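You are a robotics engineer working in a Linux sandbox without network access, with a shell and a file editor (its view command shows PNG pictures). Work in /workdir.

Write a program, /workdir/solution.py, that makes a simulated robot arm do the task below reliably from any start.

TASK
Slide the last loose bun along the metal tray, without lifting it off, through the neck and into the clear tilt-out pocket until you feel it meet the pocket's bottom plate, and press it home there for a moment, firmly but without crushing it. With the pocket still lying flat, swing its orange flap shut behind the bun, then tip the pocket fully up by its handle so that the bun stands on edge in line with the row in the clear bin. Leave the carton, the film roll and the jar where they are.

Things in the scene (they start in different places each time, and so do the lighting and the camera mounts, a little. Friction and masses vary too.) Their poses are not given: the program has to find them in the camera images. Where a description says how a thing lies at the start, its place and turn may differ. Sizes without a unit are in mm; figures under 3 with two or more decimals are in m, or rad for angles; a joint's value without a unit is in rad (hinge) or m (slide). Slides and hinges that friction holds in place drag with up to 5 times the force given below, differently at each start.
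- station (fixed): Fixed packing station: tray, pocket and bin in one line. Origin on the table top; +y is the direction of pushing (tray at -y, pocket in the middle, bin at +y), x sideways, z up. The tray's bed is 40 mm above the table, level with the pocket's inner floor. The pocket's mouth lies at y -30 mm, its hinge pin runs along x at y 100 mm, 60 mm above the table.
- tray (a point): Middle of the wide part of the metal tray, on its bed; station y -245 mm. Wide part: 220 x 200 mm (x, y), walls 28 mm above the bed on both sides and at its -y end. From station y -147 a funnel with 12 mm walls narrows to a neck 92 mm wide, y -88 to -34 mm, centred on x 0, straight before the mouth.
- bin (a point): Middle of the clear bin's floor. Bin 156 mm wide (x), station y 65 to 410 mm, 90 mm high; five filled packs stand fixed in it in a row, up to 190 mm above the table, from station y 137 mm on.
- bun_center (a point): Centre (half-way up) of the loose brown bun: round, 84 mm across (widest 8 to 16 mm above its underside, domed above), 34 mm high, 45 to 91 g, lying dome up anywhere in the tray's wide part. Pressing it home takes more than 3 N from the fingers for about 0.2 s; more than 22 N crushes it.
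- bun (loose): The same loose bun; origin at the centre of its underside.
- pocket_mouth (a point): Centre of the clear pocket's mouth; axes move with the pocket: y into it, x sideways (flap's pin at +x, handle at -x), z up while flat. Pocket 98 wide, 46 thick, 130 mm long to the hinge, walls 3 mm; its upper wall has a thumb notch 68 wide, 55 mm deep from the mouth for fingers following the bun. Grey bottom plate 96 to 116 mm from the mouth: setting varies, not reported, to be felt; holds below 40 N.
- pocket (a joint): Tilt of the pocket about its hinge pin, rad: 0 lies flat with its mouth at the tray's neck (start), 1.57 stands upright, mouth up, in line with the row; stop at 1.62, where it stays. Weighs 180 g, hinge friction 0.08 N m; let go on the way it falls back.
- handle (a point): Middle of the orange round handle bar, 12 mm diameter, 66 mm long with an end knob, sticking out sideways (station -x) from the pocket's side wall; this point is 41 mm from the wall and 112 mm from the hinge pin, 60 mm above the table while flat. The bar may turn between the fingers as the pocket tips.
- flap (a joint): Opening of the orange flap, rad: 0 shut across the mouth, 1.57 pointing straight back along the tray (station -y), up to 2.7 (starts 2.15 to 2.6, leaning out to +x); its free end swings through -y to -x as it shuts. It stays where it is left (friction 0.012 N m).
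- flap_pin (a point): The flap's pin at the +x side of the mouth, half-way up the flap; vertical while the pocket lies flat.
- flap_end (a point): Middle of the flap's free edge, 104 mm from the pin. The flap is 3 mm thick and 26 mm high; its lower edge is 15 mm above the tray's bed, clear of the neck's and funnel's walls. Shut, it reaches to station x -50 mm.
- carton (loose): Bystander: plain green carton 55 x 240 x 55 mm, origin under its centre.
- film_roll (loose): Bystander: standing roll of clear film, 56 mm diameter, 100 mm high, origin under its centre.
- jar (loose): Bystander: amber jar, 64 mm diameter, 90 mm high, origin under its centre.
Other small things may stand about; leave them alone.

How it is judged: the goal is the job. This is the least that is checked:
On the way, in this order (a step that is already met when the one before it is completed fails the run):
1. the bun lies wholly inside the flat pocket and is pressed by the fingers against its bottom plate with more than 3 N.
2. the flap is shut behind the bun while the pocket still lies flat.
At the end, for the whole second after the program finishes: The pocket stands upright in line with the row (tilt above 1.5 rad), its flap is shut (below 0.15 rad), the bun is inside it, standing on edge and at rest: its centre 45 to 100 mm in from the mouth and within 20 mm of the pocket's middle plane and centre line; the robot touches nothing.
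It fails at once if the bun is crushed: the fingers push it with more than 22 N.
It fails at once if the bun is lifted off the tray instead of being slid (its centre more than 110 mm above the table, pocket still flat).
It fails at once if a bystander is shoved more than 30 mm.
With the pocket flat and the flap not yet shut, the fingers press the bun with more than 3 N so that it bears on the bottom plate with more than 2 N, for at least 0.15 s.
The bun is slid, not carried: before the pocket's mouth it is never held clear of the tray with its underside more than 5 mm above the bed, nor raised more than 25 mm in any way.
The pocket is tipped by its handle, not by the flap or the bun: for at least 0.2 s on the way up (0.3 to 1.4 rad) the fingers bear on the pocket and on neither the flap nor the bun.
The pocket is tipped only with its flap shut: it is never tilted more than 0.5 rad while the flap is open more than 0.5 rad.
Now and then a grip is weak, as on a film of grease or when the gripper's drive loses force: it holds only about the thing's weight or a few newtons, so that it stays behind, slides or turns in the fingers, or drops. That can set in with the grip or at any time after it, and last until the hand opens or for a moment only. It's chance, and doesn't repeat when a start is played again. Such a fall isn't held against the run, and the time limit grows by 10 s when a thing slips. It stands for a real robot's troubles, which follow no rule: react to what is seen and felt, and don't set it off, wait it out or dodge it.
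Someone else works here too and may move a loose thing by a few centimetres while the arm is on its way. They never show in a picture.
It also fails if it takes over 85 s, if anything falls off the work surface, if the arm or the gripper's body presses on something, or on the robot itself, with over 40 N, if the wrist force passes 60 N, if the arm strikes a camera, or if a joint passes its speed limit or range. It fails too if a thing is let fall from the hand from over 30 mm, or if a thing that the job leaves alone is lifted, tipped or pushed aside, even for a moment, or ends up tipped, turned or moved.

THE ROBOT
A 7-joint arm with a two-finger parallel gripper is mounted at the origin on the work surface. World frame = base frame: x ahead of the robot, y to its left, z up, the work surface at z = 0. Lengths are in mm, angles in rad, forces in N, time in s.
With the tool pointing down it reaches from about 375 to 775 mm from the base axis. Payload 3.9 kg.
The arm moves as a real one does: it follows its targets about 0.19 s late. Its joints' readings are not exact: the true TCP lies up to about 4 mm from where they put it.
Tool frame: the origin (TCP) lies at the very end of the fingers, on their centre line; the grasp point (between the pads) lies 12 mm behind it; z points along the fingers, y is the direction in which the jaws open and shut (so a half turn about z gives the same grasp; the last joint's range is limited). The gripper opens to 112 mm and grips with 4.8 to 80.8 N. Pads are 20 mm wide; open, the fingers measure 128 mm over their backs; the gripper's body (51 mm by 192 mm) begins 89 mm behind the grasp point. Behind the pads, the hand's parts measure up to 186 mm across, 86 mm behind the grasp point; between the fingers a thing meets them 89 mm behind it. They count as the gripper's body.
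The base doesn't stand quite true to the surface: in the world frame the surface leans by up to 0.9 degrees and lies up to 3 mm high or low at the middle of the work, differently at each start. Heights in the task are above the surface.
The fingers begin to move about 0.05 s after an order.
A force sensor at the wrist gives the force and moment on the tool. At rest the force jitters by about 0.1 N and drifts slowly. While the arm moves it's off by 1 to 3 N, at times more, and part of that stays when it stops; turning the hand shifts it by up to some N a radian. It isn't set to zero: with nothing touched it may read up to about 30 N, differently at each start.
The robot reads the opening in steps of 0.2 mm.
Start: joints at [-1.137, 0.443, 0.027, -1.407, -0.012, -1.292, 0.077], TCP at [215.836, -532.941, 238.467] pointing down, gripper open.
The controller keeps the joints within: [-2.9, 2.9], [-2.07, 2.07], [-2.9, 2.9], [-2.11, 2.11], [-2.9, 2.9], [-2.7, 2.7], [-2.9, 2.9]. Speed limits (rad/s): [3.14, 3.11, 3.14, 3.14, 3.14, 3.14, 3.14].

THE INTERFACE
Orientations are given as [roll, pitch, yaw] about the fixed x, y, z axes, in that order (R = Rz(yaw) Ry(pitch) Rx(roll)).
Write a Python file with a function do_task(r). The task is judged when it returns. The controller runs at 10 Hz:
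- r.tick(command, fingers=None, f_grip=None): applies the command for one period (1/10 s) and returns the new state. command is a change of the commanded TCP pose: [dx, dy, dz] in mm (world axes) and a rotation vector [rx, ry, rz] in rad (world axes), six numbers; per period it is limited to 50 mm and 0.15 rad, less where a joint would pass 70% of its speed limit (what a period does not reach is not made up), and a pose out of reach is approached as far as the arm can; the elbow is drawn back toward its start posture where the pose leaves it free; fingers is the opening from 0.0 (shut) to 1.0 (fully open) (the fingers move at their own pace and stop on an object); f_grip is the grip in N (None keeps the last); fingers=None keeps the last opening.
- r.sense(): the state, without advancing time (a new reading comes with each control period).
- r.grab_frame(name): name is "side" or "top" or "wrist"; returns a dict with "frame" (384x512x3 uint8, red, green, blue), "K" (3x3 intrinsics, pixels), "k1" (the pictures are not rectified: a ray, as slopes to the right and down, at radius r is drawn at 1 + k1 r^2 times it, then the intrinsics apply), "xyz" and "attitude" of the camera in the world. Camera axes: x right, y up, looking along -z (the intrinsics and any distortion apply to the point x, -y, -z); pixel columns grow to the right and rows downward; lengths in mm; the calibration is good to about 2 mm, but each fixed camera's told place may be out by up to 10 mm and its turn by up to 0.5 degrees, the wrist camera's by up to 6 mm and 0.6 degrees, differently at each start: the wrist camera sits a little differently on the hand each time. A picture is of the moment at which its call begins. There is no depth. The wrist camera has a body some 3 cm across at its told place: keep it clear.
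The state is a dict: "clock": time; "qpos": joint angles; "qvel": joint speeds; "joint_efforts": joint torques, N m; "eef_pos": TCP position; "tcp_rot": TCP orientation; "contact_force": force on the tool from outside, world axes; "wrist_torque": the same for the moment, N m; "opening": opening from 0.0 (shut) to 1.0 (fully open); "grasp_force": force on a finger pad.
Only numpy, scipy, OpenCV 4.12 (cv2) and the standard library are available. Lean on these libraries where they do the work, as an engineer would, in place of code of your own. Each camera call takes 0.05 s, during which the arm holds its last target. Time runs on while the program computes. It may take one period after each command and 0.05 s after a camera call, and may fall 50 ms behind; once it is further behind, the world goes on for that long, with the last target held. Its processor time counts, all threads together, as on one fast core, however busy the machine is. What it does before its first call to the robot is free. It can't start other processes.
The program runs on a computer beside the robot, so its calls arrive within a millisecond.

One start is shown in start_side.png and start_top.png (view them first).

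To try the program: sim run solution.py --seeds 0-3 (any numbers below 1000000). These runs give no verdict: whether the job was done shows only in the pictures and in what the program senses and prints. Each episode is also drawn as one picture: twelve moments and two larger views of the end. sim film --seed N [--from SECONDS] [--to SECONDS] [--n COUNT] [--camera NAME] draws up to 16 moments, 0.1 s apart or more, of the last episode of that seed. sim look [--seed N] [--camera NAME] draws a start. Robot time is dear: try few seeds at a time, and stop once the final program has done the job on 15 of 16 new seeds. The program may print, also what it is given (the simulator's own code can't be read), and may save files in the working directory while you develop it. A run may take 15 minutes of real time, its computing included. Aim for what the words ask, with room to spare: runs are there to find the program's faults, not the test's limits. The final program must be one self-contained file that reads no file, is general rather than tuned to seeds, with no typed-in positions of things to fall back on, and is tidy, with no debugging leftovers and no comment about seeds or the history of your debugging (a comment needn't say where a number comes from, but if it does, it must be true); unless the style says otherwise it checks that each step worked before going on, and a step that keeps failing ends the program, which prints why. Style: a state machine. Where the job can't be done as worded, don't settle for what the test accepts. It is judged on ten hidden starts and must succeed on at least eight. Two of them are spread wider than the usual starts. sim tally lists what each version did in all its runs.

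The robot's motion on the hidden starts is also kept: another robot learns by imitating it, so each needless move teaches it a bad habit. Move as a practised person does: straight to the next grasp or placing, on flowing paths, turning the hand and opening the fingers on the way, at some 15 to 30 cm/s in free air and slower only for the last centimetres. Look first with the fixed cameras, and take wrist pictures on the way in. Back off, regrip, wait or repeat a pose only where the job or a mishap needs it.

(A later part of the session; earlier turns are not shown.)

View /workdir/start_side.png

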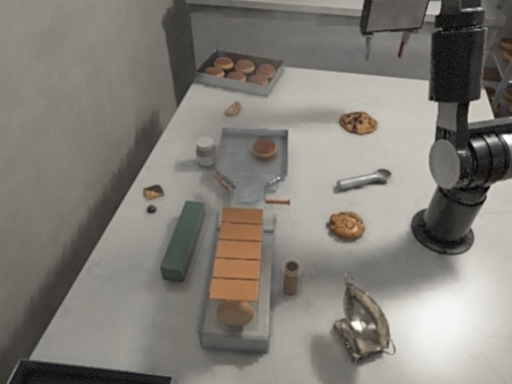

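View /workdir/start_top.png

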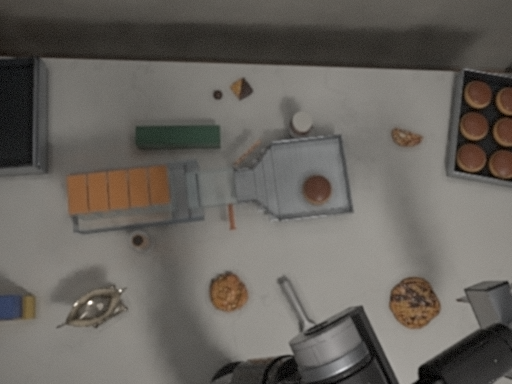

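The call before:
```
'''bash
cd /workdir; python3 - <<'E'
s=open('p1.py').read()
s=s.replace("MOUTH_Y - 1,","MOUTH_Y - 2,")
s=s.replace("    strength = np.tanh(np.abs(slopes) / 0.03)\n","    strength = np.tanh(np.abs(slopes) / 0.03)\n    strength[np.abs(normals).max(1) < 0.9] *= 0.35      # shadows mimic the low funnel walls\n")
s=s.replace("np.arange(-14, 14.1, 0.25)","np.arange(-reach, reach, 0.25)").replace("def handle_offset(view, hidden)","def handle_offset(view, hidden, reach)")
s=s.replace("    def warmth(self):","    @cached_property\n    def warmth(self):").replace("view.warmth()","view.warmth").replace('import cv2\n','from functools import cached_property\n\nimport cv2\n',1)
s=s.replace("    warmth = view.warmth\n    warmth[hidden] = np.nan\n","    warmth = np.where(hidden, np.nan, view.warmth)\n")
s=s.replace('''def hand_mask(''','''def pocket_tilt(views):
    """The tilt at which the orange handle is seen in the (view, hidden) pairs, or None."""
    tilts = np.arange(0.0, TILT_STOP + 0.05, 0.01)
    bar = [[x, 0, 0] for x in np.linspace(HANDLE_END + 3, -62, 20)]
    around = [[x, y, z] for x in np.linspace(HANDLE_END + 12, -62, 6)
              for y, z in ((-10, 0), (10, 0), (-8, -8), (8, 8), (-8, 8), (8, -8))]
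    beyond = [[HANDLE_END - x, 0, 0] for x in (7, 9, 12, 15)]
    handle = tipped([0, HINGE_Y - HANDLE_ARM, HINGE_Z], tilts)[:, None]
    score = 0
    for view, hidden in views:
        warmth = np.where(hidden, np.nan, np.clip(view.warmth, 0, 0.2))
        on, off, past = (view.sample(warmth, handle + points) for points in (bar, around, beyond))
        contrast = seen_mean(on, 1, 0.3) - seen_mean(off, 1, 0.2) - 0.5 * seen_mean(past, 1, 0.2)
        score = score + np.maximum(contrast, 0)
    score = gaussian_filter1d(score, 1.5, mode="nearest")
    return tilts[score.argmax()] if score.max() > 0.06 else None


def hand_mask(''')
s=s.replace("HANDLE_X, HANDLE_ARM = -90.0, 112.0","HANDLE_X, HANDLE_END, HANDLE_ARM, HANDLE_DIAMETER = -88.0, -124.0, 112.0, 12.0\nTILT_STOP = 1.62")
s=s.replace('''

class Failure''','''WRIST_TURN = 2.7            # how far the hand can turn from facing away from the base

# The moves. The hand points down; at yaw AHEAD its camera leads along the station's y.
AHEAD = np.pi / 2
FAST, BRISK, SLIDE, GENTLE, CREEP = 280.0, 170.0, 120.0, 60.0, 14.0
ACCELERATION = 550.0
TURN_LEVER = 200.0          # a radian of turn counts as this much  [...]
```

```text
seed 0: ran (22.7 s)
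  peaks : {'wrist_N': 34.19, 'joint_speed': 0.29}
    Trying again: the pocket does not stand upright.
    Done: the pocket stands upright.
    survey@0.1(flap 2.17 tilt 0.00)[  -2. -187.] reach_behind_bun@3.6[  -2. -186.] slide_bun@6.8(flap 2.2 tilt 0.00) press_home@9.2 shut_flap@12.6 grasp_handle@14.6(flap -0.0 tilt 0.00) tip_pocket@16.8 let_go@17.7(flap -0.0 tilt 0.00) find_pocket@18.3(flap -0.0 tilt 1.49) grasp_handle@19.9(flap -0.0 tilt 1.49) tip_pocket@20.5 let_go@21.4(flap None tilt 1.56)
    peakF {'reach_': 2.4, 'slide_': 1.4, 'press_': 8.8, 'shut_f': 7.8, 'grasp_': 12.1, 'tip_po': 34.9, 'let_go': 1.5, 'find_p': 1.1} plate 116.4 q7 -1.63
seed 1: ran (25.65 s, 0.1 s of it while the program computed)
  peaks : {'wrist_N': 34.81, 'joint_speed': 0.3}
    Trying again: the pocket does not stand upright.
    Trying again: the pocket does not tip freely.
    Done: the pocket stands upright.
    survey@0.1(flap 2.45 tilt 0.00)[ -17. -226.] reach_behind_bun@3.9[ -17. -224.] slide_bun@7.4(flap 2.54 tilt 0.00) press_home@9.6 shut_flap@12.9 grasp_handle@14.9(flap -0.0 tilt 0.00) tip_pocket@17.1 let_go@18.1(flap -0.0 tilt 0.00) find_pocket@18.6(flap -0.0 tilt 1.48) grasp_handle@20.2(flap -0.0 tilt 1.48) tip_pocket@20.8 find_pocket@21.6(flap -0.0 tilt 1.53) grasp_handle@22.9(flap -0.0 tilt 1.53) tip_pocket@23.4 let_go@24.4(flap None tilt 1.58)
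    peakF {'reach_': 3.1, 'slide_': 1.5, 'press_': 9.4, 'shut_f': 8.7, 'grasp_': 18.7, 'tip_po': 35.6, 'let_go': 1.6, 'find_p': 1.2} plate 112.1 q7 -1.9
seed 0 drawn, picture: /workdir/pics/film_50_0.png
seed 1 drawn, picture: /workdir/pics/film_50_1.png
2 run
0.20 reach [-237.5 -558.7  237.8] -0.93 [-240.0 -562.1  237.9] F [-0.1 -0.1 -0.2] 112.0 0 [  -1.6 -187.0] [575.6 -38.5   0.0 -22.6]
0.30 reach [-232.3 -551.8  237.8] -0.88 [-240.0 -562.0  238.0] F [-0.4 -1.1  0.5] 109.4 0 [  -1.6 -187.0] [575.6 -38.5   0.0 -22.6]
0.40 reach [-224.5 -541.6  237.7] -0.80 [-237.9 -558.0  238.0] F [-1.4 -0.5  0.4] 98.5 0 [  -1.6 -187.0] [575.6 -38.5   0.0 -22.6]
0.50 reach [-214.2 -527.9  237.6] -0.69 [-232.0 -550.3  238.1] F [-0.3 -0.2  0.1] 86.2 0 [  -1.6 -187.0] [575.6 -38.5   0.0 -22.6]
0.60 reach [-201.2 -510.7  237.3] -0.55 [-223.7 -539.8  238.0] F [-1.0 -0.5 -0.4] 73.6 0 [  -1.6 -187.0] [575.6 -38.5   0.0 -22.6]
0.70 reach [-188.0 -493.4  236.8] -0.41 [-213.0 -526.0  237.9] F [-1.0 -0.2 -0.4] 61.3 0 [  -1.6 -187.0] [575.6 -38.5   0.0 -22.6]
0.80 reach [-174.9 -476.0  236.2] -0.27 [-200.6 -509.9  237.7] F [-0.4  0.4 -0.9] 48.8 0 [  -1.6 -187.0] [575.6 -38.5   0.0 -22.6]
0.90 reach [-161.8 -458.7  235.4] -0.13 [-187.5 -493.0  237.3] F [-0.2 -0.7 -0.3] 36.2 0 [  -1.6 -187.0] [575.6 -38.5   0.0 -22.6]
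1.00 reach [-148.7 -441.4  234.4] 0.01 [-174.4 -475.9  236.7] F [ 0.3  0.4 -0.7] 30.8 0 [  -1.6 -187.0] [575.6 -38.5   0.0 -22.6]
1.10 reach [-135.7 -424.1  233.1] 0.15 [-161.3 -458.7  235.9] F [ 0.1 -0.3  0.2] 30.1 0 [  -1.6 -187.0] [575.6 -38.5   0.0 -22.6]
1.20 reach [-122.7 -407.0  231.6] 0.29 [-148.2 -441.5  234.9] F [0.5 0.8 0.0] 30.1 0 [  -1.6 -187.0] [575.6 -38.5   0.0 -22.6]
1.30 reach [-109.7 -389.9  229.8] 0.42 [-135.2 -424.3  233.6] F [-2.0 -1.4  0.2] 30.1 0 [  -1.6 -187.0] [575.6 -38.5   0.0 -22.6]
1.40 reach [ -96.9 -372.9  227.7] 0.56 [-122.2 -407.3  232.1] F [-1.1  0.4 -0.1] 30.1 0 [  -1.6 -187.0] [575.6 -38.5   0.0 -22.6]
1.50 reach [ -84.1 -356.1  225.1] 0.69 [-109.3 -390.3  230.8] F [-0.1 -0.4  0.3] 30.1 0 [  -1.6 -187.0] [575.6 -38.5   0.0 -22.6]
1.60 reach [ -71.5 -339.3  222.1] 0.83 [ -96.3 -373.5  230.3] F [-0.1 -0.8  0.6] 30.1 0 [  -1.6 -187.0] [575.6 -38.5   0.0 -22.6]
1.70 reach [ -58.9 -322.8  218.4] 0.96 [ -83.3 -356.9  230.0] F [ 0.1 -1.7  0.5] 30.1 0 [  -1.6 -187.0] [575.6 -38.5   0.0 -22.6]
1.80 reach [ -46.5 -306.4  213.8] 1.09 [ -70.9 -340.2  227.3] F [-0.6 -1.7 -0.2] 30.1 0 [  -1.6 -187.0] [575.6 -38.5   0.0 -22.6]
1.90 reach [ -34.3 -290.3  208.1] 1.22 [ -59.3 -323.4  222.7] F [ 1.0 -1.7  0.2] 30.1 0 [  -1.6 -187.0] [575.6 -38.5   0.0 -22.6]
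2.00 reach [ -22.4 -274.5  200.6] 1.35 [ -48.2 -306.7  216.8] F [ 0.4 -1.2  0.2] 30.1 0 [  -1.6 -187.0] [575.6 -38.5   0.0 -22.6]
2.15 reach [ -16.2 -259.4  189.2] 1.42 [ -32.4 -284.2  207.1] F [ 0.0  0.1 -0.7] 30.1 0 [  -7.4 -187.8] [574.1 -38.1   0.6 -22.0]
2.25 reach [ -10.7 -248.4  171.3] 1.49 [ -23.2 -273.3  201.5] F [ 1.2 -0.9  1.8] 30.1 0 [  -7.4 -187.8] [574.1 -38.1   0.6 -22.0]
2.40 reach [  -6.7 -244.8  150.1] 1.51 [ -10.8 -254.3  185.6] F [ 0.1 -0.5 -0.6] 30.1 0 [  -3.3 -185.5] [569.4 -40.1   0.4 -21.4]
2.50 reach [  -6.5 -245.1  130.1] 1.51 [  -6.2 -246.7  170.7] F [ 0.4  0.1 -0.0] 30.1 0 [  -3.3 -185.5] [569.4 -40.1   0.4 -21.4]
2.65 reach [  -4.5 -245.5  112.3] 1.54 [  -5.0 -244.1  145.4] F [ 0.3 -0.4 -0.2] 30.1 0 [  -2.1 -185.9] [568.2 -39.9   0.1 -20.9]
2.75 reach [  -3.4 -245.7   96.4] 1.55 [  -3.5 -244.2  131.2] F [ 0.3  0.6 -0.5] 30.1 0 [  -2.1 -185.9] [568.2 -39.9   0.1 -20.9]
2.90 reach [  -3.1 -245.8   83.7] 1.56 [  -2.7 -244.6  109.8] F [ 0.6 -0.9  0.4] 30.1 0 [  -1.9 -186.0] [568.1 -39.8  -0.2 -20.7]
3.00 reach [  -2.6 -245.9   74.6] 1.56 [  -2.2 -245.4   97.3] F [-0.3 -1.8  0.4] 30.1 0 [  -1.9 -186.0] [568.1 -39.8  -0.2 -20.7]
3.15 reach [  -2.7 -245.9   67.4] 1.57 [  -3.1 -245.9   81.5] F [-0.1  0.0 -0.7] 30.1 0 [  -2.1 -186.0] [568.7 -39.9  -0.3 -20.7]
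3.25 reach [  -2.4 -245.9   60.8] 1.57 [  -2.6 -246.2   74.4] F [-0.0  0.0  0.6] 30.1 0 [  -2.1 -186.0] [568.7 -39.9  -0.3 -20.7]
3.40 reach [  -2.3 -246.0   54.6] 1.57 [  -2.3 -247.5   65.1] F [-0.7 -0.2  0.4] 30.1 0 [  -1.6 -186.0] [567.6 -39.6  -0.2 -20.2]
3.50 reach [  -2.2 -245.9   49.5] 1.57 [  -2.0 -247.1   60.1] F [-0.2  0.7  0.0] 30.1 0 [  -1.6 -186.0] [567.6 -39.6  -0.2 -20.2]
3.60 reach [  -2.1 -245.9   48.0] 1.57 [  -2.0 -246.7   54.9] F [-0.6  0.1 -0.6] 30.1 0 [  -1.6 -186.0] [567.6 -39.6  -0.2 -20.2]
3.70 slide [  -1.8 -239.9   48.0] 1.57 [  -2.2 -246.4   51.1] F [-0.3 -0.2 -0.0] 30.1 0 [  -1.6 -186.0] [567.6 -39.6  -0.2 -20.2]
3.80 slide [  -1.5 -231.3   48.0] 1.57 [  -1.9 -244.0   49.4] F [-0.0 -0.6  0.3] 30.1 0 [  -1.6 -186.0] [567.6 -39.6  -0.2 -20.2]
3.90 slide [  -1.2 -220.9   48.0] 1.57 [  -1.9 -237.9   48.4] F [ 0.0 -0.6 -0.4] 30.1 0 [  -1.6 -186.0] [567.6 -39.6  -0.2 -20.2]
4.05 slide [  -1.0 -209.4   48.1] 1.57 [  -2.1 -225.5   46.5] F [-0.2 -0.0  0.4] 30.1 0 [  -1.2 -186.1] [567.3 -39.3  -0.3 -19.9]
4.15 slide [  -0.6 -197.4   48.0] 1.57 [  -2.2 -217.2   45.3] F [-0.1 -0.7 -0.1] 30.1 0 [  -1.2 -186.1] [567.3 -39.3  -0.3 -19.9]
4.25 slide [  -0.3 -185.6   48.0] 1.57 [  -1.9 -206.9   45.5] F [ 0.1 -0.8  0.5] 30.1 0 [  -1.2 -186.1] [567.3 -39.3  -0.3 -19.9]
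4.40 slide [  -0.8 -174.3   48.0] 1.57 [  -1.8 -191.2   47.4] F [-0.9  0.3  0.1] 30.1 0 [  -3.7 -159.2] [568.4 -39.6  -0.3 -19.9]
4.50 slide [  -0.4 -163.5   48.0] 1.57 [  -1.2 -182.6   48.1] F [-0.1 -0.2 -0.2] 30.1 0 [  -3.7 -159.2] [568.4 -39.6  -0.3 -19.9]
4.60 slide [  -0.2 -153.6   48.0] 1.57 [  -0.6 -172.8   48.4] F [0.1 0.3 0.1] 30.1 0 [  -3.7 -159.2] [568.4 -39.6  -0.3 -19.9]
4.75 slide [  -0.4 -144.3   47.9] 1.57 [  -0.6 -158.7   48.4] F [-0.3 -0.6  0.4] 30.1 0 [  -1.9 -125.3] [569.0 -39.7  -0.2 -19.9]
4.85 slide [  -0.2 -135.5   48.0] 1.57 [  -0.4 -151.4   48.5] F [ 0.0 -0.7 -0.3] 30.1 0 [  -1.9 -125.3] [569.0 -39.7  -0.2 -19.9]
4.95 slide [  -0.1 -127.0   48.0] 1.57 [  -0.3 -143.4   48.5] F [-0.0  0.1 -0.0] 30.1 0 [  -1.9 -125.3] [569.0 -39.7  -0.2 -19.9]
5.10 slide [  -0.2 -118.6   47.9] 1.57 [  -0.3 -131.6   48.4] F [-0.9  0.0 -0.4] 30.1 0 [ -1.2 -95.8] [569.3 -39.8   0.1 -19.9]
5.20 slide [  -0.1 -110.3   47.9] 1.57 [  -0.1 -125.1   48.4] F [-0.2 -0.9 -0.4] 30.1 0 [ -1.2 -95.8] [569.3 -39.8   0.1 -19.9]
5.30 slide [  -0.1 -102.1   48.0] 1.57 [  -0.0 -117.7   48.5] F [ 0.3 -0.2 -0.4] 30.1 0 [ -1.2 -95.8] [569.3 -39.8   0.1 -19.9]
5.45 slide [ -0.0 -94.0  48.0] 1.57 [   0.1 -106.4   48.5] F [-0.4 -0.1  0.5] 30.1 0 [ -0.7 -70.1] [569.3 -39.8   0.1 -19.9]
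5.55 slide [ -0.0 -86.2  48.0] 1.57 [  -0.0 -100.2   48.5] F [-0.3  0.1  1.0] 30.1 0 [ -0.7 -70.1] [569.3 -39.8   0.1 -19.9]
5.65 slide [ -0.0 -78.7  48.0] 1.57 [ -0.2 -93.2  48.6] F [-0.7 -0.2  0.7] 30.1 0 [ -0.7 -70.1] [569.3 -39.8   0.1 -19.9]
5.80 slide [ -0.0 -71.7  48.0] 1.57 [ -0.7 -83.1  48.7] F [-0.0  0.1  0.4] 30.1 0 [ -0.8 -46.1] [569.4 -39.4   0.1 -19.9]
5.90 slide [ -0.0 -64.7  48.0] 1.57 [ -1.1 -77.5  48.7] F [-0.0 -1.1  0.9] 30.1 0 [ -0.8 -46.1] [569.4 -39.4   0.1 -19.9]
6.00 slide [ -0.0 -58.2  48.0] 1.57 [ -1.6 -71.2  48.7] F [0.2 0.5 0.7] 30.1 0 [ -0.8 -46.1] [569.4 -39.4   0.1 -19.9]
6.15 slide [ -0.0 -52.0  48.0] 1.57 [ -0.3 -61.4  49.8] F [-0.3  0.3  0.4] 30.1 0 [ -2.2 -23.3] [569.3 -39.8   0.1 -19.9]
6.25 slide [ -0.0 -46.6  48.0] 1.57 [  0.5 -56.7  50.5] F [-0.6 -0.4  0.1] 30.1 0 [ -2.2 -23.3] [569.3 -39.8   0.1 -19.9]
6.35 slide [ -0.0 -41.7  48.0] 1.57 [  1.1 -51.6  51.0] F [-0.4 -0.1  0.6] 30.1 0 [ -2.2 -23.3] [569.3 -39.8   0.1 -19.9]
6.45 slide [ -0.0 -37.5  48.0] 1.57 [  1.1 -46.4  50.4] F [-0.4  0.1  0.4] 30.1 0 [ -2.2 -23.3] [569.3 -39.8   0.1 -19.9]
6.55 slide [ -0.0 -33.8  48.0] 1.57 [  1.0 -41.7  49.5] F [-0.8 -0.7  0.3] 30.1 0 [ -2.2 -23.3] [569.3 -39.8   0.1 -19.9]
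6.65 slide [ -0.0 -30.7  48.0] 1.57 [  1.0 -37.4  49.0] F [ 0.1 -0.1  0.4] 30.1 0 [ -2.2 -23.3] [569.3 -39.8   0.1 -19.9]
6.75 slide [ -0.0 -29.2  48.0] 1.57 [  1.1 -33.8  48.8] F [-0.2 -0.0  0.7] 30.1 0 [ -2.2 -23.3] [569.3 -39.8   0.1 -19.9]
6.85 press [  0.0 -27.8  48.0] 1.57 [  1.2 -31.1  48.7] F [0.3 0.2 0.3] 30.1 0 [ -2.2 -23.3] [569.3 -39.8   0.1 -19.9]
6.95 press [  0.0 -26.4  48.0] 1.57 [  0.8 -29.5  48.7] F [-0.3  0.1  0.5] 30.1 0 [ -2.2 -23.3] [569.3 -39.8   0.1 -19.9]
7.05 press [  0.0 -25.0  48.0] 1.57 [  0.5 -28.1  48.7] F [-0.0 -0.3  0.3] 30.1 0 [ -2.2 -23.3] [569.3 -39.8   0.1 -19.9]
7.15 press [  0.0 -23.6  48.0] 1.57 [  0.4 -26.7  48.6] F [-0.1  0.2  0.5] 30.1 0 [ -2.2 -23.3] [569.3 -39.8   0.1 -19.9]
7.25 press [  0.0 -22.2  48.0] 1.57 [  0.3 -25.2  48.6] F [-0.1  0.2 -0.3] 30.1 0 [ -2.2 -23.3] [569.3 -39.8   0.1 -19.9]
7.35 press [  0.0 -20.8  48.0] 1.57 [  0.3 -23.8  48.6] F [0.3 0.1 0.3] 30.1 0 [ -2.2 -23.3] [569.3 -39.8   0.1 -19.9]
7.45 press [  0.0 -19.4  48.0] 1.57 [  0.2 -22.4  48.6] F [0.1 0.0 0.0] 30.1 0 [ -2.2 -23.3] [569.3 -39.8   0.1 -19.9]
7.55 press [  0.0 -18.0  48.0] 1.57 [  0.2 -21.0  48.6] F [0.3 0.3 0.2] 30.1 0 [ -2.2 -23.3] [569.3 -39.8   0.1 -19.9]
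7.65 press [  0.0 -16.6  48.0] 1.57 [  0.2 -19.6  48.6] F [ 0.0 -0.0  0.1] 30.1 0 [ -2.2 -23.3] [569.3 -39.8   0.1 -19.9]
7.75 press [  0.0 -15.2  48.0] 1.57 [  0.2 -18.1  48.6] F [-0.1  0.2  0.0] 30.1 0 [ -2.2 -23.3] [569.3 -39.8   0.1 -19.9]
7.85 press [  0.0 -13.8  48.0] 1.57 [  0.2 -16.8  48.6] F [0.3 0.1 0.2] 30.1 0 [ -2.2 -23.3] [569.3 -39.8   0.1 -19.9]
7.95 press [  0.0 -12.4  48.0] 1.57 [  0.2 -15.3  48.6] F [-0.0  0.1  0.2] 30.1 0 [ -2.2 -23.3] [569.3 -39.8   0.1 -19.9]
8.05 press [  0.0 -11.0  48.0] 1.57 [  0.2 -14.0  48.6] F [ 0.0  0.4 -0.1] 30.1 0 [ -2.2 -23.3] [569.3 -39.8   0.1 -19.9]
8.15 press [ 0.0 -9.6 48.0] 1.57 [  0.2 -12.5  48.6] F [-0.2 -0.0  0.3] 30.1 0 [ -2.2 -23.3] [569.3 -39.8   0.1 -19.9]
8.25 press [ 0.0 -8.2 48.0] 1.57 [  0.2 -11.1  48.6] F [ 0.0 -0.3  0.4] 30.1 0 [ -2.2 -23.3] [569.3 -39.8   0.1 -19.9]
8.35 press [ 0.0 -6.8 48.0] 1.57 [ 0.2 -9.8 48.6] F [-0.3 -0.6  0.7] 30.1 0 [ -2.2 -23.3] [569.3 -39.8   0.1 -19.9]
8.45 press [ 0.0 -5.4 48.0] 1.57 [ 0.2 -8.3 48.6] F [-0.4 -0.1  0.5] 30.1 0 [ -2.2 -23.3] [569.3 -39.8   0.1 -19.9]
8.55 press [ 0.0 -4.0 48.0] 1.57 [ 0.2 -7.0 48.6] F [-0.0 -0.0  0.1] 30.1 0 [ -2.2 -23.3] [569.3 -39.8   0.1 -19.9]
8.65 press [ 0.0 -2.6 48.0] 1.57 [ 0.2 -5.5 48.6] F [ 0.1 -0.6 -0.1] 30.1 0 [ -2.2 -23.3] [569.3 -39.8   0.1 -19.9]
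8.75 press [ 0.0 -1.2 48.0] 1.57 [ 0.1 -5.2 48.7] F [-0.2 -2.9  0.2] 30.1 1 [ -2.2 -23.3] [569.3 -39.8   0.1 -19.9]
8.85 press [ 0.0 -0.7 48.0] 1.57 [-0.1 -4.9 48.7] F [-0.4 -6.3  0.4] 30.1 3 [ -2.2 -23.3] [569.3 -39.8   0.1 -19.9]
8.95 press [ 0.0 -0.6 48.0] 1.57 [-0.2 -4.8 48.7] F [-0.7 -7.8  0.5] 30.1 3 [ -2.2 -23.3] [569.3 -39.8   0.1 -19.9]
9.05 press [ 0.0 -0.5 48.0] 1.57 [-0.2 -4.8 48.7] F [-0.6 -8.7  0.4] 30.1 4 [ -2.2 -23.3] [569.3 -39.8   0.1 -19.9]
9.15 press [ 0.0 -0.6 48.0] 1.57 [-0.3 -4.8 48.7] F [-0.5 -8.8  0.6] 30.1 4 [ -2.2 -23.3] [569.3 -39.8   0.1 -19.9]
9.25 press [ 0.0 -0.7 48.0] 1.57 [-0.3 -4.8 48.7] F [-0.7 -8.7  0.8] 30.1 4 [ -2.2 -23.3] [569.3 -39.8   0.1 -19.9]
9.35 shut_ [ 0.0 -5.1 51.0] 1.57 [-0.4 -4.8 48.7] F [-0.5 -7.7 -0.3] 30.1 4 [ -2.2 -23.3] [569.3 -39.8   0.1 -19.9]
9.45 shut_ [ 0.0 -8.4 61.4] 1.57 [-0.8 -4.9 48.9] F [ 0.3 -5.8 -0.6] 30.1 3 [ -2.2 -23.3] [569.3 -39.8   0.1 -19.9]
9.55 shut_ [ 0.0 -8.7 77.9] 1.57 [-2.3 -5.1 51.0] F [ 0.7 -4.7 -1.9] 30.1 2 [ -2.2 -23.3] [569.3 -39.8   0.1 -19.9]
9.65 shut_ [ 1.5 -9.5 98.3] 1.56 [-3.1 -5.1 60.7] F [ 0.6 -1.6 -2.0] 30.1 1 [ -2.2 -23.3] [569.3 -39.8   0.1 -19.9]
9.75 shut_ [ 17.9 -18.5 104.0] 1.49 [-0.8 -5.0 77.8] F [-1.0  0.0  0.2] 30.1 0 [ -2.2 -23.3] [569.3 -39.8   0.1 -19.9]
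9.85 shut_ [ 35.2 -27.9 105.6] 1.42 [ 7.9 -7.8 92.6] F [-1.2  0.9 -1.0] 30.1 0 [ -2.2 -23.3] [569.3 -39.8   0.1 -19.9]
9.95 shut_ [ 53.4 -37.9 106.0] 1.34 [ 22.8 -14.9 103.9] F [-1.1  1.1  0.2] 27.2 0 [ -2.2 -23.3] [569.3 -39.8   0.1 -19.9]
10.05 shut_ [ 73.1 -48.6 105.6] 1.26 [ 39.4 -23.8 108.0] F [-1.0  2.0 -0.2] 16.6 0 [ -2.2 -23.3] [569.3 -39.8   0.1 -19.9]
10.15 shut_ [ 93.1 -59.6 103.7] 1.17 [ 57.4 -33.6 108.8] F [-0.9  2.2 -0.9] 4.5 0 [ -2.2 -23.3] [569.3 -39.8   0.1 -19.9]
10.25 shut_ [108.1 -67.8  98.3] 1.11 [ 76.6 -44.0 108.1] F [-2.2  1.0  0.2] 0.5 0 [ -2.2 -23.3] [569.3 -39.8   0.1 -19.9]
10.35 shut_ [109.6 -68.6  85.4] 1.10 [ 94.1 -53.8 104.7] F [ 0.4 -0.6 -0.1] 0.5 0 [ -2.2 -23.3] [569.3 -39.8   0.1 -19.9]
10.45 shut_ [109.6 -68.6  76.0] 1.10 [104.0 -60.2  96.5] F [-0.2  1.6 -0.4] 0.5 0 [ -2.2 -23.3] [569.3 -39.8   0.1 -19.9]
10.55 shut_ [108.7 -69.9  68.3] 1.10 [105.5 -64.2  86.2] F [-0.6  1.0  0.0] 0.5 0 [ -2.2 -23.3] [569.3 -39.8   0.1 -19.9]
10.65 shut_ [105.5 -74.3  66.0] 1.09 [109.0 -67.4  78.6] F [0.4 0.8 0.3] 0.5 0 [ -2.2 -23.3] [569.3 -39.8   0.1 -19.9]
10.75 shut_ [102.8 -77.4  66.0] 1.02 [109.0 -70.9  73.0] F [-0.8  0.3  0.2] 0.5 0 [ -2.2 -23.3] [569.3 -39.8   0.1 -19.9]
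10.85 shut_ [ 94.3 -85.3  66.0] 0.93 [106.1 -73.3  69.0] F [-0.8  0.9 -0.5] 0.5 0 [ -2.2 -23.3] [569.3 -39.8   0.1 -19.9]
10.95 shut_ [ 84.5 -91.5  66.0] 0.85 [100.2 -77.9  64.2] F [ 1.2  1.7 -0.3] 0.5 0 [ -2.2 -23.3] [569.3 -39.8   0.1 -19.9]
11.05 shut_ [ 73.7 -96.0  66.0] 0.76 [ 91.7 -85.6  61.4] F [ 0.9  3.1 -0.1] 0.5 0 [ -2.2 -23.3] [569.3 -39.8   0.1 -19.9]
11.15 shut_ [ 62.3 -98.5  66.0] 0.68 [ 82.2 -93.7  61.2] F [-1.2  2.1 -0.9] 0.5 0 [ -2.2 -23.3] [569.3 -39.8   0.1 -19.9]
11.25 shut_ [ 50.7 -98.9  66.0] 0.59 [ 71.8 -98.9  61.5] F [-0.5  2.7  0.2] 0.5 0 [ -2.2 -23.3] [569.3 -39.8   0.1 -19.9]
11.35 shut_ [ 39.2 -97.3  66.0] 0.51 [  60.7 -101.2   61.7] F [-1.1  2.1  0.1] 0.5 0 [ -2.2 -23.3] [569.3 -39.8   0.1 -19.9]
11.45 shut_ [ 28.1 -93.7  66.0] 0.42 [  49.3 -101.4   61.8] F [-0.3  1.9 -1.5] 0.5 0 [ -2.2 -23.3] [569.3 -39.8   0.1 -19.9]
11.55 shut_ [ 17.8 -88.2  66.0] 0.34 [ 38.1 -99.6  62.0] F [-0.8  2.5 -0.5] 0.5 0 [ -2.2 -23.3] [569.3 -39.8   0.1 -19.9]
11.65 shut_ [  8.7 -81.0  66.0] 0.25 [ 27.4 -95.8  62.2] F [0.1 2.6 0.8] 0.5 0 [ -2.2 -23.3] [569.3 -39.8   0.1 -19.9]
11.75 shut_ [  1.0 -72.3  66.0] 0.17 [ 17.4 -90.2  62.3] F [-0.0  1.7  0.1] 0.5 0 [ -2.2 -23.3] [569.3 -39.8   0.1 -19.9]
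11.85 shut_ [ -3.8 -64.8  66.0] 0.10 [  8.7 -83.1  62.5] F [-0.9  2.2  0.4] 0.5 0 [ -2.2 -23.3] [569.3 -39.8   0.1 -19.9]
11.95 shut_ [ -6.7 -58.9  66.0] 0.06 [  1.8 -75.4  62.6] F [ 1.0  3.0 -0.6] 0.5 0 [ -2.2 -23.3] [569.3 -39.8   0.1 -19.9]
12.05 shut_ [ -8.6 -54.0  66.0] 0.02 [ -3.0 -68.4  62.7] F [-0.6  3.7 -0.9] 0.5 0 [ -2.2 -23.3] [569.3 -39.8   0.1 -19.9]
12.15 shut_ [ -9.8 -49.9  66.0] 0.00 [ -6.1 -62.6  62.7] F [ 0.4  3.4 -0.3] 0.5 0 [ -2.2 -23.3] [569.3 -39.8   0.1 -19.9]
12.25 shut_ [-10.6 -46.3  66.0] 0.00 [ -8.2 -57.7  62.6] F [-0.6  4.5  0.0] 0.5 0 [ -2.2 -23.3] [569.3 -39.8   0.1 -19.9]
12.35 shut_ [-11.2 -43.5  66.0] 0.00 [ -9.8 -54.3  63.0] F [-0.3  4.0 -0.7] 0.5 0 [ -2.2 -23.3] [569.3 -39.8   0.1 -19.9]
12.45 shut_ [-11.4 -42.0  66.0] 0.00 [-10.9 -51.1  64.4] F [-1.4  3.2 -0.2] 0.5 0 [ -2.2 -23.3] [569.3 -39.8   0.1 -19.9]
12.55 shut_ [-11.4 -42.0  66.0] 0.00 [-11.2 -47.0  65.5] F [-1.0  4.0 -0.1] 0.5 0 [ -2.2 -23.3] [569.3 -39.8   0.1 -19.9]
12.65 grasp [-15.6 -45.2  67.2] 0.00 [-11.3 -43.9  66.1] F [-0.3  3.7 -0.4] 0.5 0 [ -2.2 -23.3] [569.3 -39.8   0.1 -19.9]
12.75 grasp [-25.5 -49.3  69.7] 0.00 [-13.3 -42.1  66.8] F [-0.3  3.5  0.2] 0.5 0 [ -2.2 -23.3] [569.3 -39.8   0.1 -19.9]
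12.85 grasp [-41.3 -52.1  73.5] 0.00 [-19.6 -43.6  68.2] F [-0.7  4.1 -0.2] 0.5 0 [ -2.2 -23.3] [569.3 -39.8   0.1 -19.9]
12.95 grasp [-57.9 -53.0  77.2] 0.00 [-30.5 -47.3  70.9] F [-0.3  2.9  0.3] 0.5 0 [ -2.2 -23.3] [569.3 -39.8   0.1 -19.9]
13.05 grasp [-73.9 -51.0  81.1] 0.00 [-44.4 -50.1  74.4] F [-0.3  3.1  0.0] 0.5 0 [ -2.2 -23.3] [569.3 -39.8   0.1 -19.9]
13.15 grasp [-85.9 -42.2  84.6] 0.00 [-59.6 -50.3  78.1] F [ 0.3  0.0 -0.6] 0.5 0 [ -2.2 -23.3] [569.3 -39.8   0.1 -19.9]
13.25 grasp [-88.0 -28.7  86.3] 0.00 [-73.4 -46.3  82.0] F [-1.2  0.3 -0.2] 3.3 0 [ -2.2 -23.3] [569.3 -39.8   0.1 -19.9]
13.40 grasp [-88.0 -18.9  84.7] 0.00 [-83.9 -37.0  86.2] F [-0.9  0.9  0.1] 20.1 0 [ -2.2 -23.3] [570.0 -36.6   0.1 -19.9]
13.50 grasp [-88.0 -13.0  77.6] 0.00 [-85.9 -29.1  86.1] F [-0.6  1.0 -0.3] 32.4 0 [ -2.2 -23.3] [570.0 -36.6   0.1 -19.9]
13.60 grasp [-88.0 -12.5  70.0] 0.00 [-85.9 -22.2  85.0] F [0.1 0.2 0.3] 37.4 0 [ -2.2 -23.3] [570.0 -36.6   0.1 -19.9]
13.70 grasp [-88.0 -12.3  63.3] 0.00 [-85.8 -16.4  80.1] F [0.5 0.2 0.3] 37.9 0 [ -2.2 -23.3] [570.0 -36.6   0.1 -19.9]
13.80 grasp [-88.0 -12.2  57.0] 0.00 [-86.7 -13.6  72.2] F [ 0.1 -1.1  0.5] 37.9 0 [ -2.2 -23.3] [570.0 -36.6   0.1 -19.9]
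13.90 grasp [-88.0 -12.1  50.9] 0.00 [-87.6 -11.5  64.4] F [-0.3 -0.6 -0.1] 37.9 0 [ -2.2 -23.3] [570.0 -36.6   0.1 -19.9]
14.00 grasp [-88.0 -12.0  46.7] 0.00 [-87.9 -10.5  57.4] F [0.1 0.5 0.4] 37.9 0 [ -2.2 -23.3] [570.0 -36.6   0.1 -19.9]
14.10 grasp [-88.0 -12.0  45.0] 0.00 [-88.1 -11.0  51.8] F [-0.1  0.1  0.4] 37.9 0 [ -2.2 -23.3] [570.0 -36.6   0.1 -19.9]
14.20 grasp [-88.0 -12.0  45.0] 0.00 [-88.1 -11.6  48.1] F [ 0.3 -0.1 -0.3] 37.9 0 [ -2.2 -23.3] [570.0 -36.6   0.1 -19.9]
14.30 grasp [-88.0 -12.0  45.0] 0.00 [-88.0 -11.9  46.4] F [-0.1  0.1  0.1] 35.3 0 [ -2.2 -23.3] [570.0 -36.6   0.1 -19.9]
14.40 grasp [-88.0 -12.0  45.0] 0.00 [-87.9 -11.8  45.9] F [ 0.2 -0.3  0.1] 24.4 0 [ -2.2 -23.3] [570.0 -36.6   0.1 -19.9]
14.50 grasp [-88.0 -12.0  45.0] 0.00 [-88.0 -12.5  45.6] F [ -1.0 -11.9   1.6] 12.3 7 [ -2.2 -23.3] [570.0 -36.6   0.1 -19.9]
14.60 grasp [-88.0 -12.0  45.0] 0.00 [-87.9 -13.0  45.5] F [-1.5 -2.7  7.8] 11.4 30 [ -2.2 -23.3] [570.0 -36.6   0.1 -19.9]
14.70 tip_p [-88.0 -11.9  50.5] 0.00 [-87.9 -13.0  45.4] F [-4.3 -1.8 12.9] 11.4 30 [ -2.2 -23.3] [570.0 -36.6   0.1 -19.9]
14.80 tip_p [-88.0 -11.2  58.4] 0.00 [-87.9 -13.0  45.5] F [ 0.1 -1.1  5.1] 11.4 30 [ -2.2 -23.3] [570.0 -36.6   0.1 -19.9]
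14.90 tip_p [-88.0  -9.6  68.2] 0.00 [-88.1 -13.0  48.3] F [ 8.0 -0.7 -7.0] 11.4 30 [ -2.2 -23.3] [570.0 -36.6   0.1 -19.9]
15.00 tip_p [-88.0  -6.5  79.8] 0.00 [-88.1 -12.7  55.9] F [ 7.3  2.0 -8.0] 11.4 30 [ -2.2 -23.3] [570.0 -36.6   0.1 -19.9]
15.10 tip_p [-88.0  -2.1  91.0] 0.00 [-88.0 -11.6  65.5] F [ 6.6  3.1 -7.3] 11.4 30 [ -2.2 -23.3] [570.0 -36.6   0.1 -19.9]
15.20 tip_p [-88.0   3.4 101.6] 0.00 [-88.0  -9.4  76.3] F [ 7.0 -1.4 -7.4] 11.4 30 [ -2.2 -23.3] [570.0 -36.6   0.1 -19.9]
15.30 tip_p [-88.0  10.0 111.6] 0.00 [-88.0  -6.2  87.2] F [ 6.1 -3.4 -6.8] 11.4 30 [ -2.2 -23.3] [570.0 -36.6   0.1 -19.9]
15.40 tip_p [-88.0  17.7 120.9] 0.00 [-88.0  -2.0  97.7] F [ 6.1 -6.5 -4.5] 11.4 30 [ -2.2 -23.3] [570.0 -36.6   0.1 -19.9]
15.50 tip_p [-88.0  26.3 129.3] 0.00 [-88.0   3.2 107.7] F [  5.7 -10.2  -1.9] 11.4 30 [ -2.2 -23.3] [570.0 -36.6   0.1 -19.9]
15.60 tip_p [-88.0  35.5 136.8] 0.00 [-87.9   9.2 117.1] F [  5.5 -13.7   1.8] 11.4 30 [ -2.2 -23.3] [570.0 -36.6   0.1 -19.9]
15.70 tip_p [-88.0  45.3 143.5] 0.00 [-87.9  16.0 125.8] F [  3.8 -16.8   6.2] 11.4 30 [ -2.2 -23.3] [570.0 -36.6   0.1 -19.9]
15.80 tip_p [-88.0  55.3 149.4] 0.00 [-87.9  23.4 133.8] F [  2.2 -19.6  11.6] 11.4 30 [ -2.2 -23.3] [570.0 -36.6   0.1 -19.9]
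15.90 tip_p [-88.0  65.5 154.6] 0.00 [-87.8  31.6 141.1] F [  0.8 -22.0  18.1] 11.4 30 [ -2.2 -23.3] [570.0 -36.6   0.1 -19.9]
16.00 tip_p [-88.0  74.0 158.4] 0.00 [-87.7  40.4 147.6] F [ -1.8 -23.4  25.8] 11.4 30 [ -2.2 -23.3] [570.0 -36.6   0.1 -19.9]
16.10 tip_p [-88.0  80.4 161.2] 0.00 [-87.6  50.4 152.8] F [ -1.8 -19.3  26.6] 11.4 30 [ -2.2 -23.3] [570.0 -36.6   0.1 -19.9]
16.20 tip_p [-88.0  85.2 163.6] 0.00 [-87.5  60.4 156.5] F [ -2.4 -15.8  23.2] 11.4 30 [ -2.2 -23.3] [570.0 -36.6   0.1 -19.9]
16.30 tip_p [-88.0  89.0 165.7] 0.00 [-87.4  69.0 158.9] F [  0.0 -11.6  14.7] 11.4 30 [ -2.2 -23.3] [570.0 -36.6   0.1 -19.9]
16.40 tip_p [-88.0  92.0 167.6] 0.00 [-87.4  75.7 160.6] F [ 1.2 -8.7  8.5] 11.4 30 [ -2.2 -23.3] [570.0 -36.6   0.1 -19.9]
16.50 tip_p [-88.0  94.3 168.9] 0.00 [-87.3  80.6 161.9] F [ 4.2 -5.7 -0.4] 11.4 30 [ -2.2 -23.3] [570.0 -36.6   0.1 -19.9]
16.60 tip_p [-88.0  96.9 169.6] 0.00 [-87.3  84.6 162.8] F [ 5.3 -4.7 -7.5] 11.4 30 [ -2.2 -23.3] [570.0 -36.6   0.1 -19.9]
16.70 tip_p [-88.0  97.4 170.1] 0.00 [-87.2  87.7 163.4] F [  7.1  -3.4 -15.1] 11.4 30 [ -2.2 -23.3] [570.0 -36.6   0.1 -19.9]
16.80 tip_p [-88.0  97.4 170.1] 0.00 [-87.2  89.7 163.8] F [  8.8  -3.4 -18.0] 11.4 30 [ -2.2 -23.3] [570.0 -36.6   0.1 -19.9]
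16.90 let_g [-88.0  97.4 170.1] 0.00 [-88.2  90.7 164.3] F [ 0.7  0.5 -0.4] 14.2 0 [ -2.2 -23.3] [570.0 -36.6   0.1 -19.9]
17.00 let_g [-88.0  97.4 175.6] 0.00 [-88.7  92.5 166.1] F [ 0.2 -0.4 -0.2] 24.9 0 [ -2.2 -23.3] [570.0 -36.6   0.1 -19.9]
17.10 let_g [-88.0  97.4 186.6] 0.00 [-88.6  94.6 170.3] F [0.5 0.2 0.1] 35.5 0 [ -2.2 -23.3] [570.0 -36.6   0.1 -19.9]
17.20 let_g [-88.0  97.4 200.1] 0.00 [-88.5  95.9 178.3] F [ 0.4 -0.4 -0.7] 37.6 0 [ -2.2 -23.3] [570.0 -36.6   0.1 -19.9]
17.30 let_g [-88.0  97.4 212.1] 0.00 [-88.1  96.7 189.7] F [-0.9  0.1 -0.1] 37.9 0 [ -2.2 -23.3] [570.0 -36.6   0.1 -19.9]
17.40 let_g [-88.0  97.4 219.7] 0.00 [-87.9  97.6 202.2] F [-0.5 -0.2  0.1] 37.9 0 [ -2.2 -23.3] [570.0 -36.6   0.1 -19.9]
17.50 let_g [-88.0  97.4 223.7] 0.00 [-87.9  98.5 212.6] F [-0.0  0.1  0.3] 37.9 0 [ -2.2 -23.3] [570.0 -36.6   0.1 -19.9]
17.60 let_g [-88.0  97.4 225.1] 0.00 [-88.2  99.1 219.5] F [-0.2  0.2 -0.5] 37.9 0 [ -2.2 -23.3] [570.0 -36.6   0.1 -19.9]
17.80 find_ [-88.0  97.4 225.1] 0.00 [-88.4  98.9 224.7] F [-0.1  0.3  0.5] 37.9 0 [ -2.2 -23.3] [570.0 -36.6   0.1 -19.9]
17.90 find_ [-88.0  97.4 230.6] 0.00 [-88.3  98.0 225.3] F [-0.0  0.4 -0.3] 37.9 0 [ -2.2 -23.3] [570.0 -36.6   0.1 -19.9]
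18.00 find_ [-88.0  97.4 240.7] 0.00 [-88.4  97.4 227.8] F [-0.4  0.4 -0.4] 37.9 0 [ -2.2 -23.3] [570.0 -36.6   0.1 -19.9]
18.10 find_ [-88.0  97.4 246.8] 0.00 [-88.1  97.2 234.1] F [-0.5 -0.5 -0.0] 37.9 0 [ -2.2 -23.3] [570.0 -36.6   0.1 -19.9]
18.20 find_ [-88.0  97.4 250.1] 0.00 [-87.7  97.2 241.5] F [-0.3 -1.0 -0.3] 37.9 0 [ -2.2 -23.3] [570.0 -36.6   0.1 -19.9]
18.40 grasp [-88.0  96.3 242.0] 0.00 [-87.5  97.1 249.3] F [ 0.2 -0.1  0.8] 37.9 0 [ -2.2 -23.3] [570.0 -36.6   0.1 -19.9]
18.50 grasp [-88.0  94.7 228.4] 0.00 [-87.2  96.8 249.1] F [ 0.0 -0.2  1.5] 37.9 0 [ -2.2 -23.3] [570.0 -36.6   0.1 -19.9]
18.60 grasp [-88.0  93.2 215.2] 0.00 [-86.2  96.3 243.3] F [-0.6  0.9  0.4] 37.9 0 [ -2.2 -23.3] [570.0 -36.6   0.1 -19.9]
18.70 grasp [-88.0  92.0 203.6] 0.00 [-86.7  94.8 231.1] F [ 0.9  0.0 -0.8] 37.9 0 [ -2.2 -23.3] [570.0 -36.6   0.1 -19.9]
18.80 grasp [-88.0  91.1 193.5] 0.00 [-87.2  93.2 217.2] F [-0.3  1.2 -0.4] 37.9 0 [ -2.2 -23.3] [570.0 -36.6   0.1 -19.9]
18.90 grasp [-88.0  91.0 185.3] 0.00 [-87.3  91.9 204.7] F [ 0.6  0.2 -0.9] 37.9 0 [ -2.2 -23.3] [570.0 -36.6   0.1 -19.9]
19.00 grasp [-88.0  91.0 178.2] 0.00 [-87.7  91.6 194.3] F [-0.2 -1.3 -0.5] 37.9 0 [ -2.2 -23.3] [570.0 -36.6   0.1 -19.9]
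19.10 grasp [-88.0  91.0 171.7] 0.00 [-87.8  91.4 185.8] F [-0.2  0.0  0.3] 37.9 0 [ -2.2 -23.3] [570.0 -36.6   0.1 -19.9]
19.20 grasp [-88.0  91.0 165.6] 0.00 [-87.8  91.3 178.5] F [-0.3 -0.1  0.7] 37.9 0 [ -2.2 -23.3] [570.0 -36.6   0.1 -19.9]
19.30 grasp [-88.0  91.0 159.7] 0.00 [-87.8  91.1 171.8] F [-0.6 -0.2  0.0] 37.9 0 [ -2.2 -23.3] [570.0 -36.6   0.1 -19.9]
19.40 grasp [-88.0  91.0 156.6] 0.00 [-87.8  90.8 165.7] F [ 0.1 -0.5 -0.8] 37.9 0 [ -2.2 -23.3] [570.0 -36.6   0.1 -19.9]
19.50 grasp [-88.0  91.0 156.6] 0.00 [-87.9  90.5 160.9] F [ 0.2  0.2 -0.1] 37.9 0 [ -2.2 -23.3] [570.0 -36.6   0.1 -19.9]
19.60 grasp [-88.0  91.0 156.6] 0.00 [-87.8  90.2 158.5] F [ 0.3  0.3 -0.0] 35.3 0 [ -2.2 -23.3] [570.0 -36.6   0.1 -19.9]
19.70 grasp [-88.0  91.0 156.6] 0.00 [-87.7  89.9 157.8] F [ 0.1 -0.0  0.2] 24.4 0 [ -2.2 -23.3] [570.0 -36.6   0.1 -19.9]
19.80 grasp [-88.0  91.0 156.6] 0.00 [-87.6  89.8 157.6] F [-0.3  3.3  0.1] 12.1 1 [ -2.2 -23.3] [570.0 -36.6   0.1 -19.9]
19.90 grasp [-88.0  91.0 156.6] 0.00 [-87.6  89.8 157.6] F [-1.1  2.2  1.9] 11.4 30 [ -2.2 -23.3] [570.0 -36.6   0.1 -19.9]
20.00 tip_p [-88.0  95.4 156.9] 0.00 [-87.6  89.7 157.6] F [-0.3 -0.8  3.0] 11.4 30 [ -2.2 -23.3] [570.0 -36.6   0.1 -19.9]
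20.10 tip_p [-88.0  98.9 157.0] 0.00 [-87.6  90.3 157.6] F [ 1.4 -3.7  6.6] 11.4 30 [ -2.2 -23.3] [570.0 -36.6   0.1 -19.9]
20.20 tip_p [-88.0 101.7 157.1] 0.00 [-87.6  91.3 157.5] F [-1.6 -5.1 18.2] 11.4 30 [ -2.2 -23.3] [570.0 -36.6   0.1 -19.9]
20.30 tip_p [-88.0 104.4 158.0] 0.00 [-87.6  92.9 157.6] F [-3.3 -5.7 18.2] 11.4 30 [ -2.2 -23.3] [570.0 -36.6   0.1 -19.9]
20.40 tip_p [-88.0 105.2 160.8] 0.00 [-87.6  95.1 157.8] F [-1.3 -6.2 10.6] 11.4 30 [ -2.2 -23.3] [570.0 -36.6   0.1 -19.9]
20.50 tip_p [-88.0 105.2 160.8] 0.00 [-87.6  97.1 158.0] F [ 1.8 -5.9  0.9] 11.4 30 [ -2.2 -23.3] [570.0 -36.6   0.1 -19.9]
20.60 let_g [-88.0 105.2 160.8] 0.00 [-87.6  98.8 158.4] F [ 0.7 -0.2 -0.3] 14.2 0 [ -2.2 -23.3] [570.0 -36.6   0.1 -19.9]
20.70 let_g [-88.0 105.2 166.3] 0.00 [-88.1 101.4 159.3] F [ 0.3  0.0 -0.5] 24.9 0 [ -2.2 -23.3] [570.0 -36.6   0.1 -19.9]
20.80 let_g [-88.0 105.2 177.3] 0.00 [-88.7 103.2 161.1] F [-0.2 -0.4  0.1] 35.5 0 [ -2.2 -23.3] [570.0 -36.6   0.1 -19.9]
20.90 let_g [-88.0 105.2 190.8] 0.00 [-89.1 103.9 166.1] F [-0.1 -0.3 -1.4] 37.6 0 [ -2.2 -23.3] [570.0 -36.6   0.1 -19.9]
21.00 let_g [-88.0 105.2 202.7] 0.00 [-88.6 104.4 177.5] F [-0.6 -0.6 -0.0] 37.9 0 [ -2.2 -23.3] [570.0 -36.6   0.1 -19.9]
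21.10 let_g [-88.0 105.2 210.4] 0.00 [-87.9 105.0 191.1] F [0.6 0.1 0.7] 37.9 0 [ -2.2 -23.3] [570.0 -36.6   0.1 -19.9]
21.20 let_g [-88.0 105.2 214.3] 0.00 [-87.7 105.5 202.4] F [ 0.2 -0.4  1.4] 37.9 0 [ -2.2 -23.3] [570.0 -36.6   0.1 -19.9]
21.30 let_g [-88.0 105.2 215.8] 0.00 [-87.8 105.9 209.8] F [-0.6  0.6  0.2] 37.9 0 [ -2.2 -23.3] [570.0 -36.6   0.1 -19.9]
```

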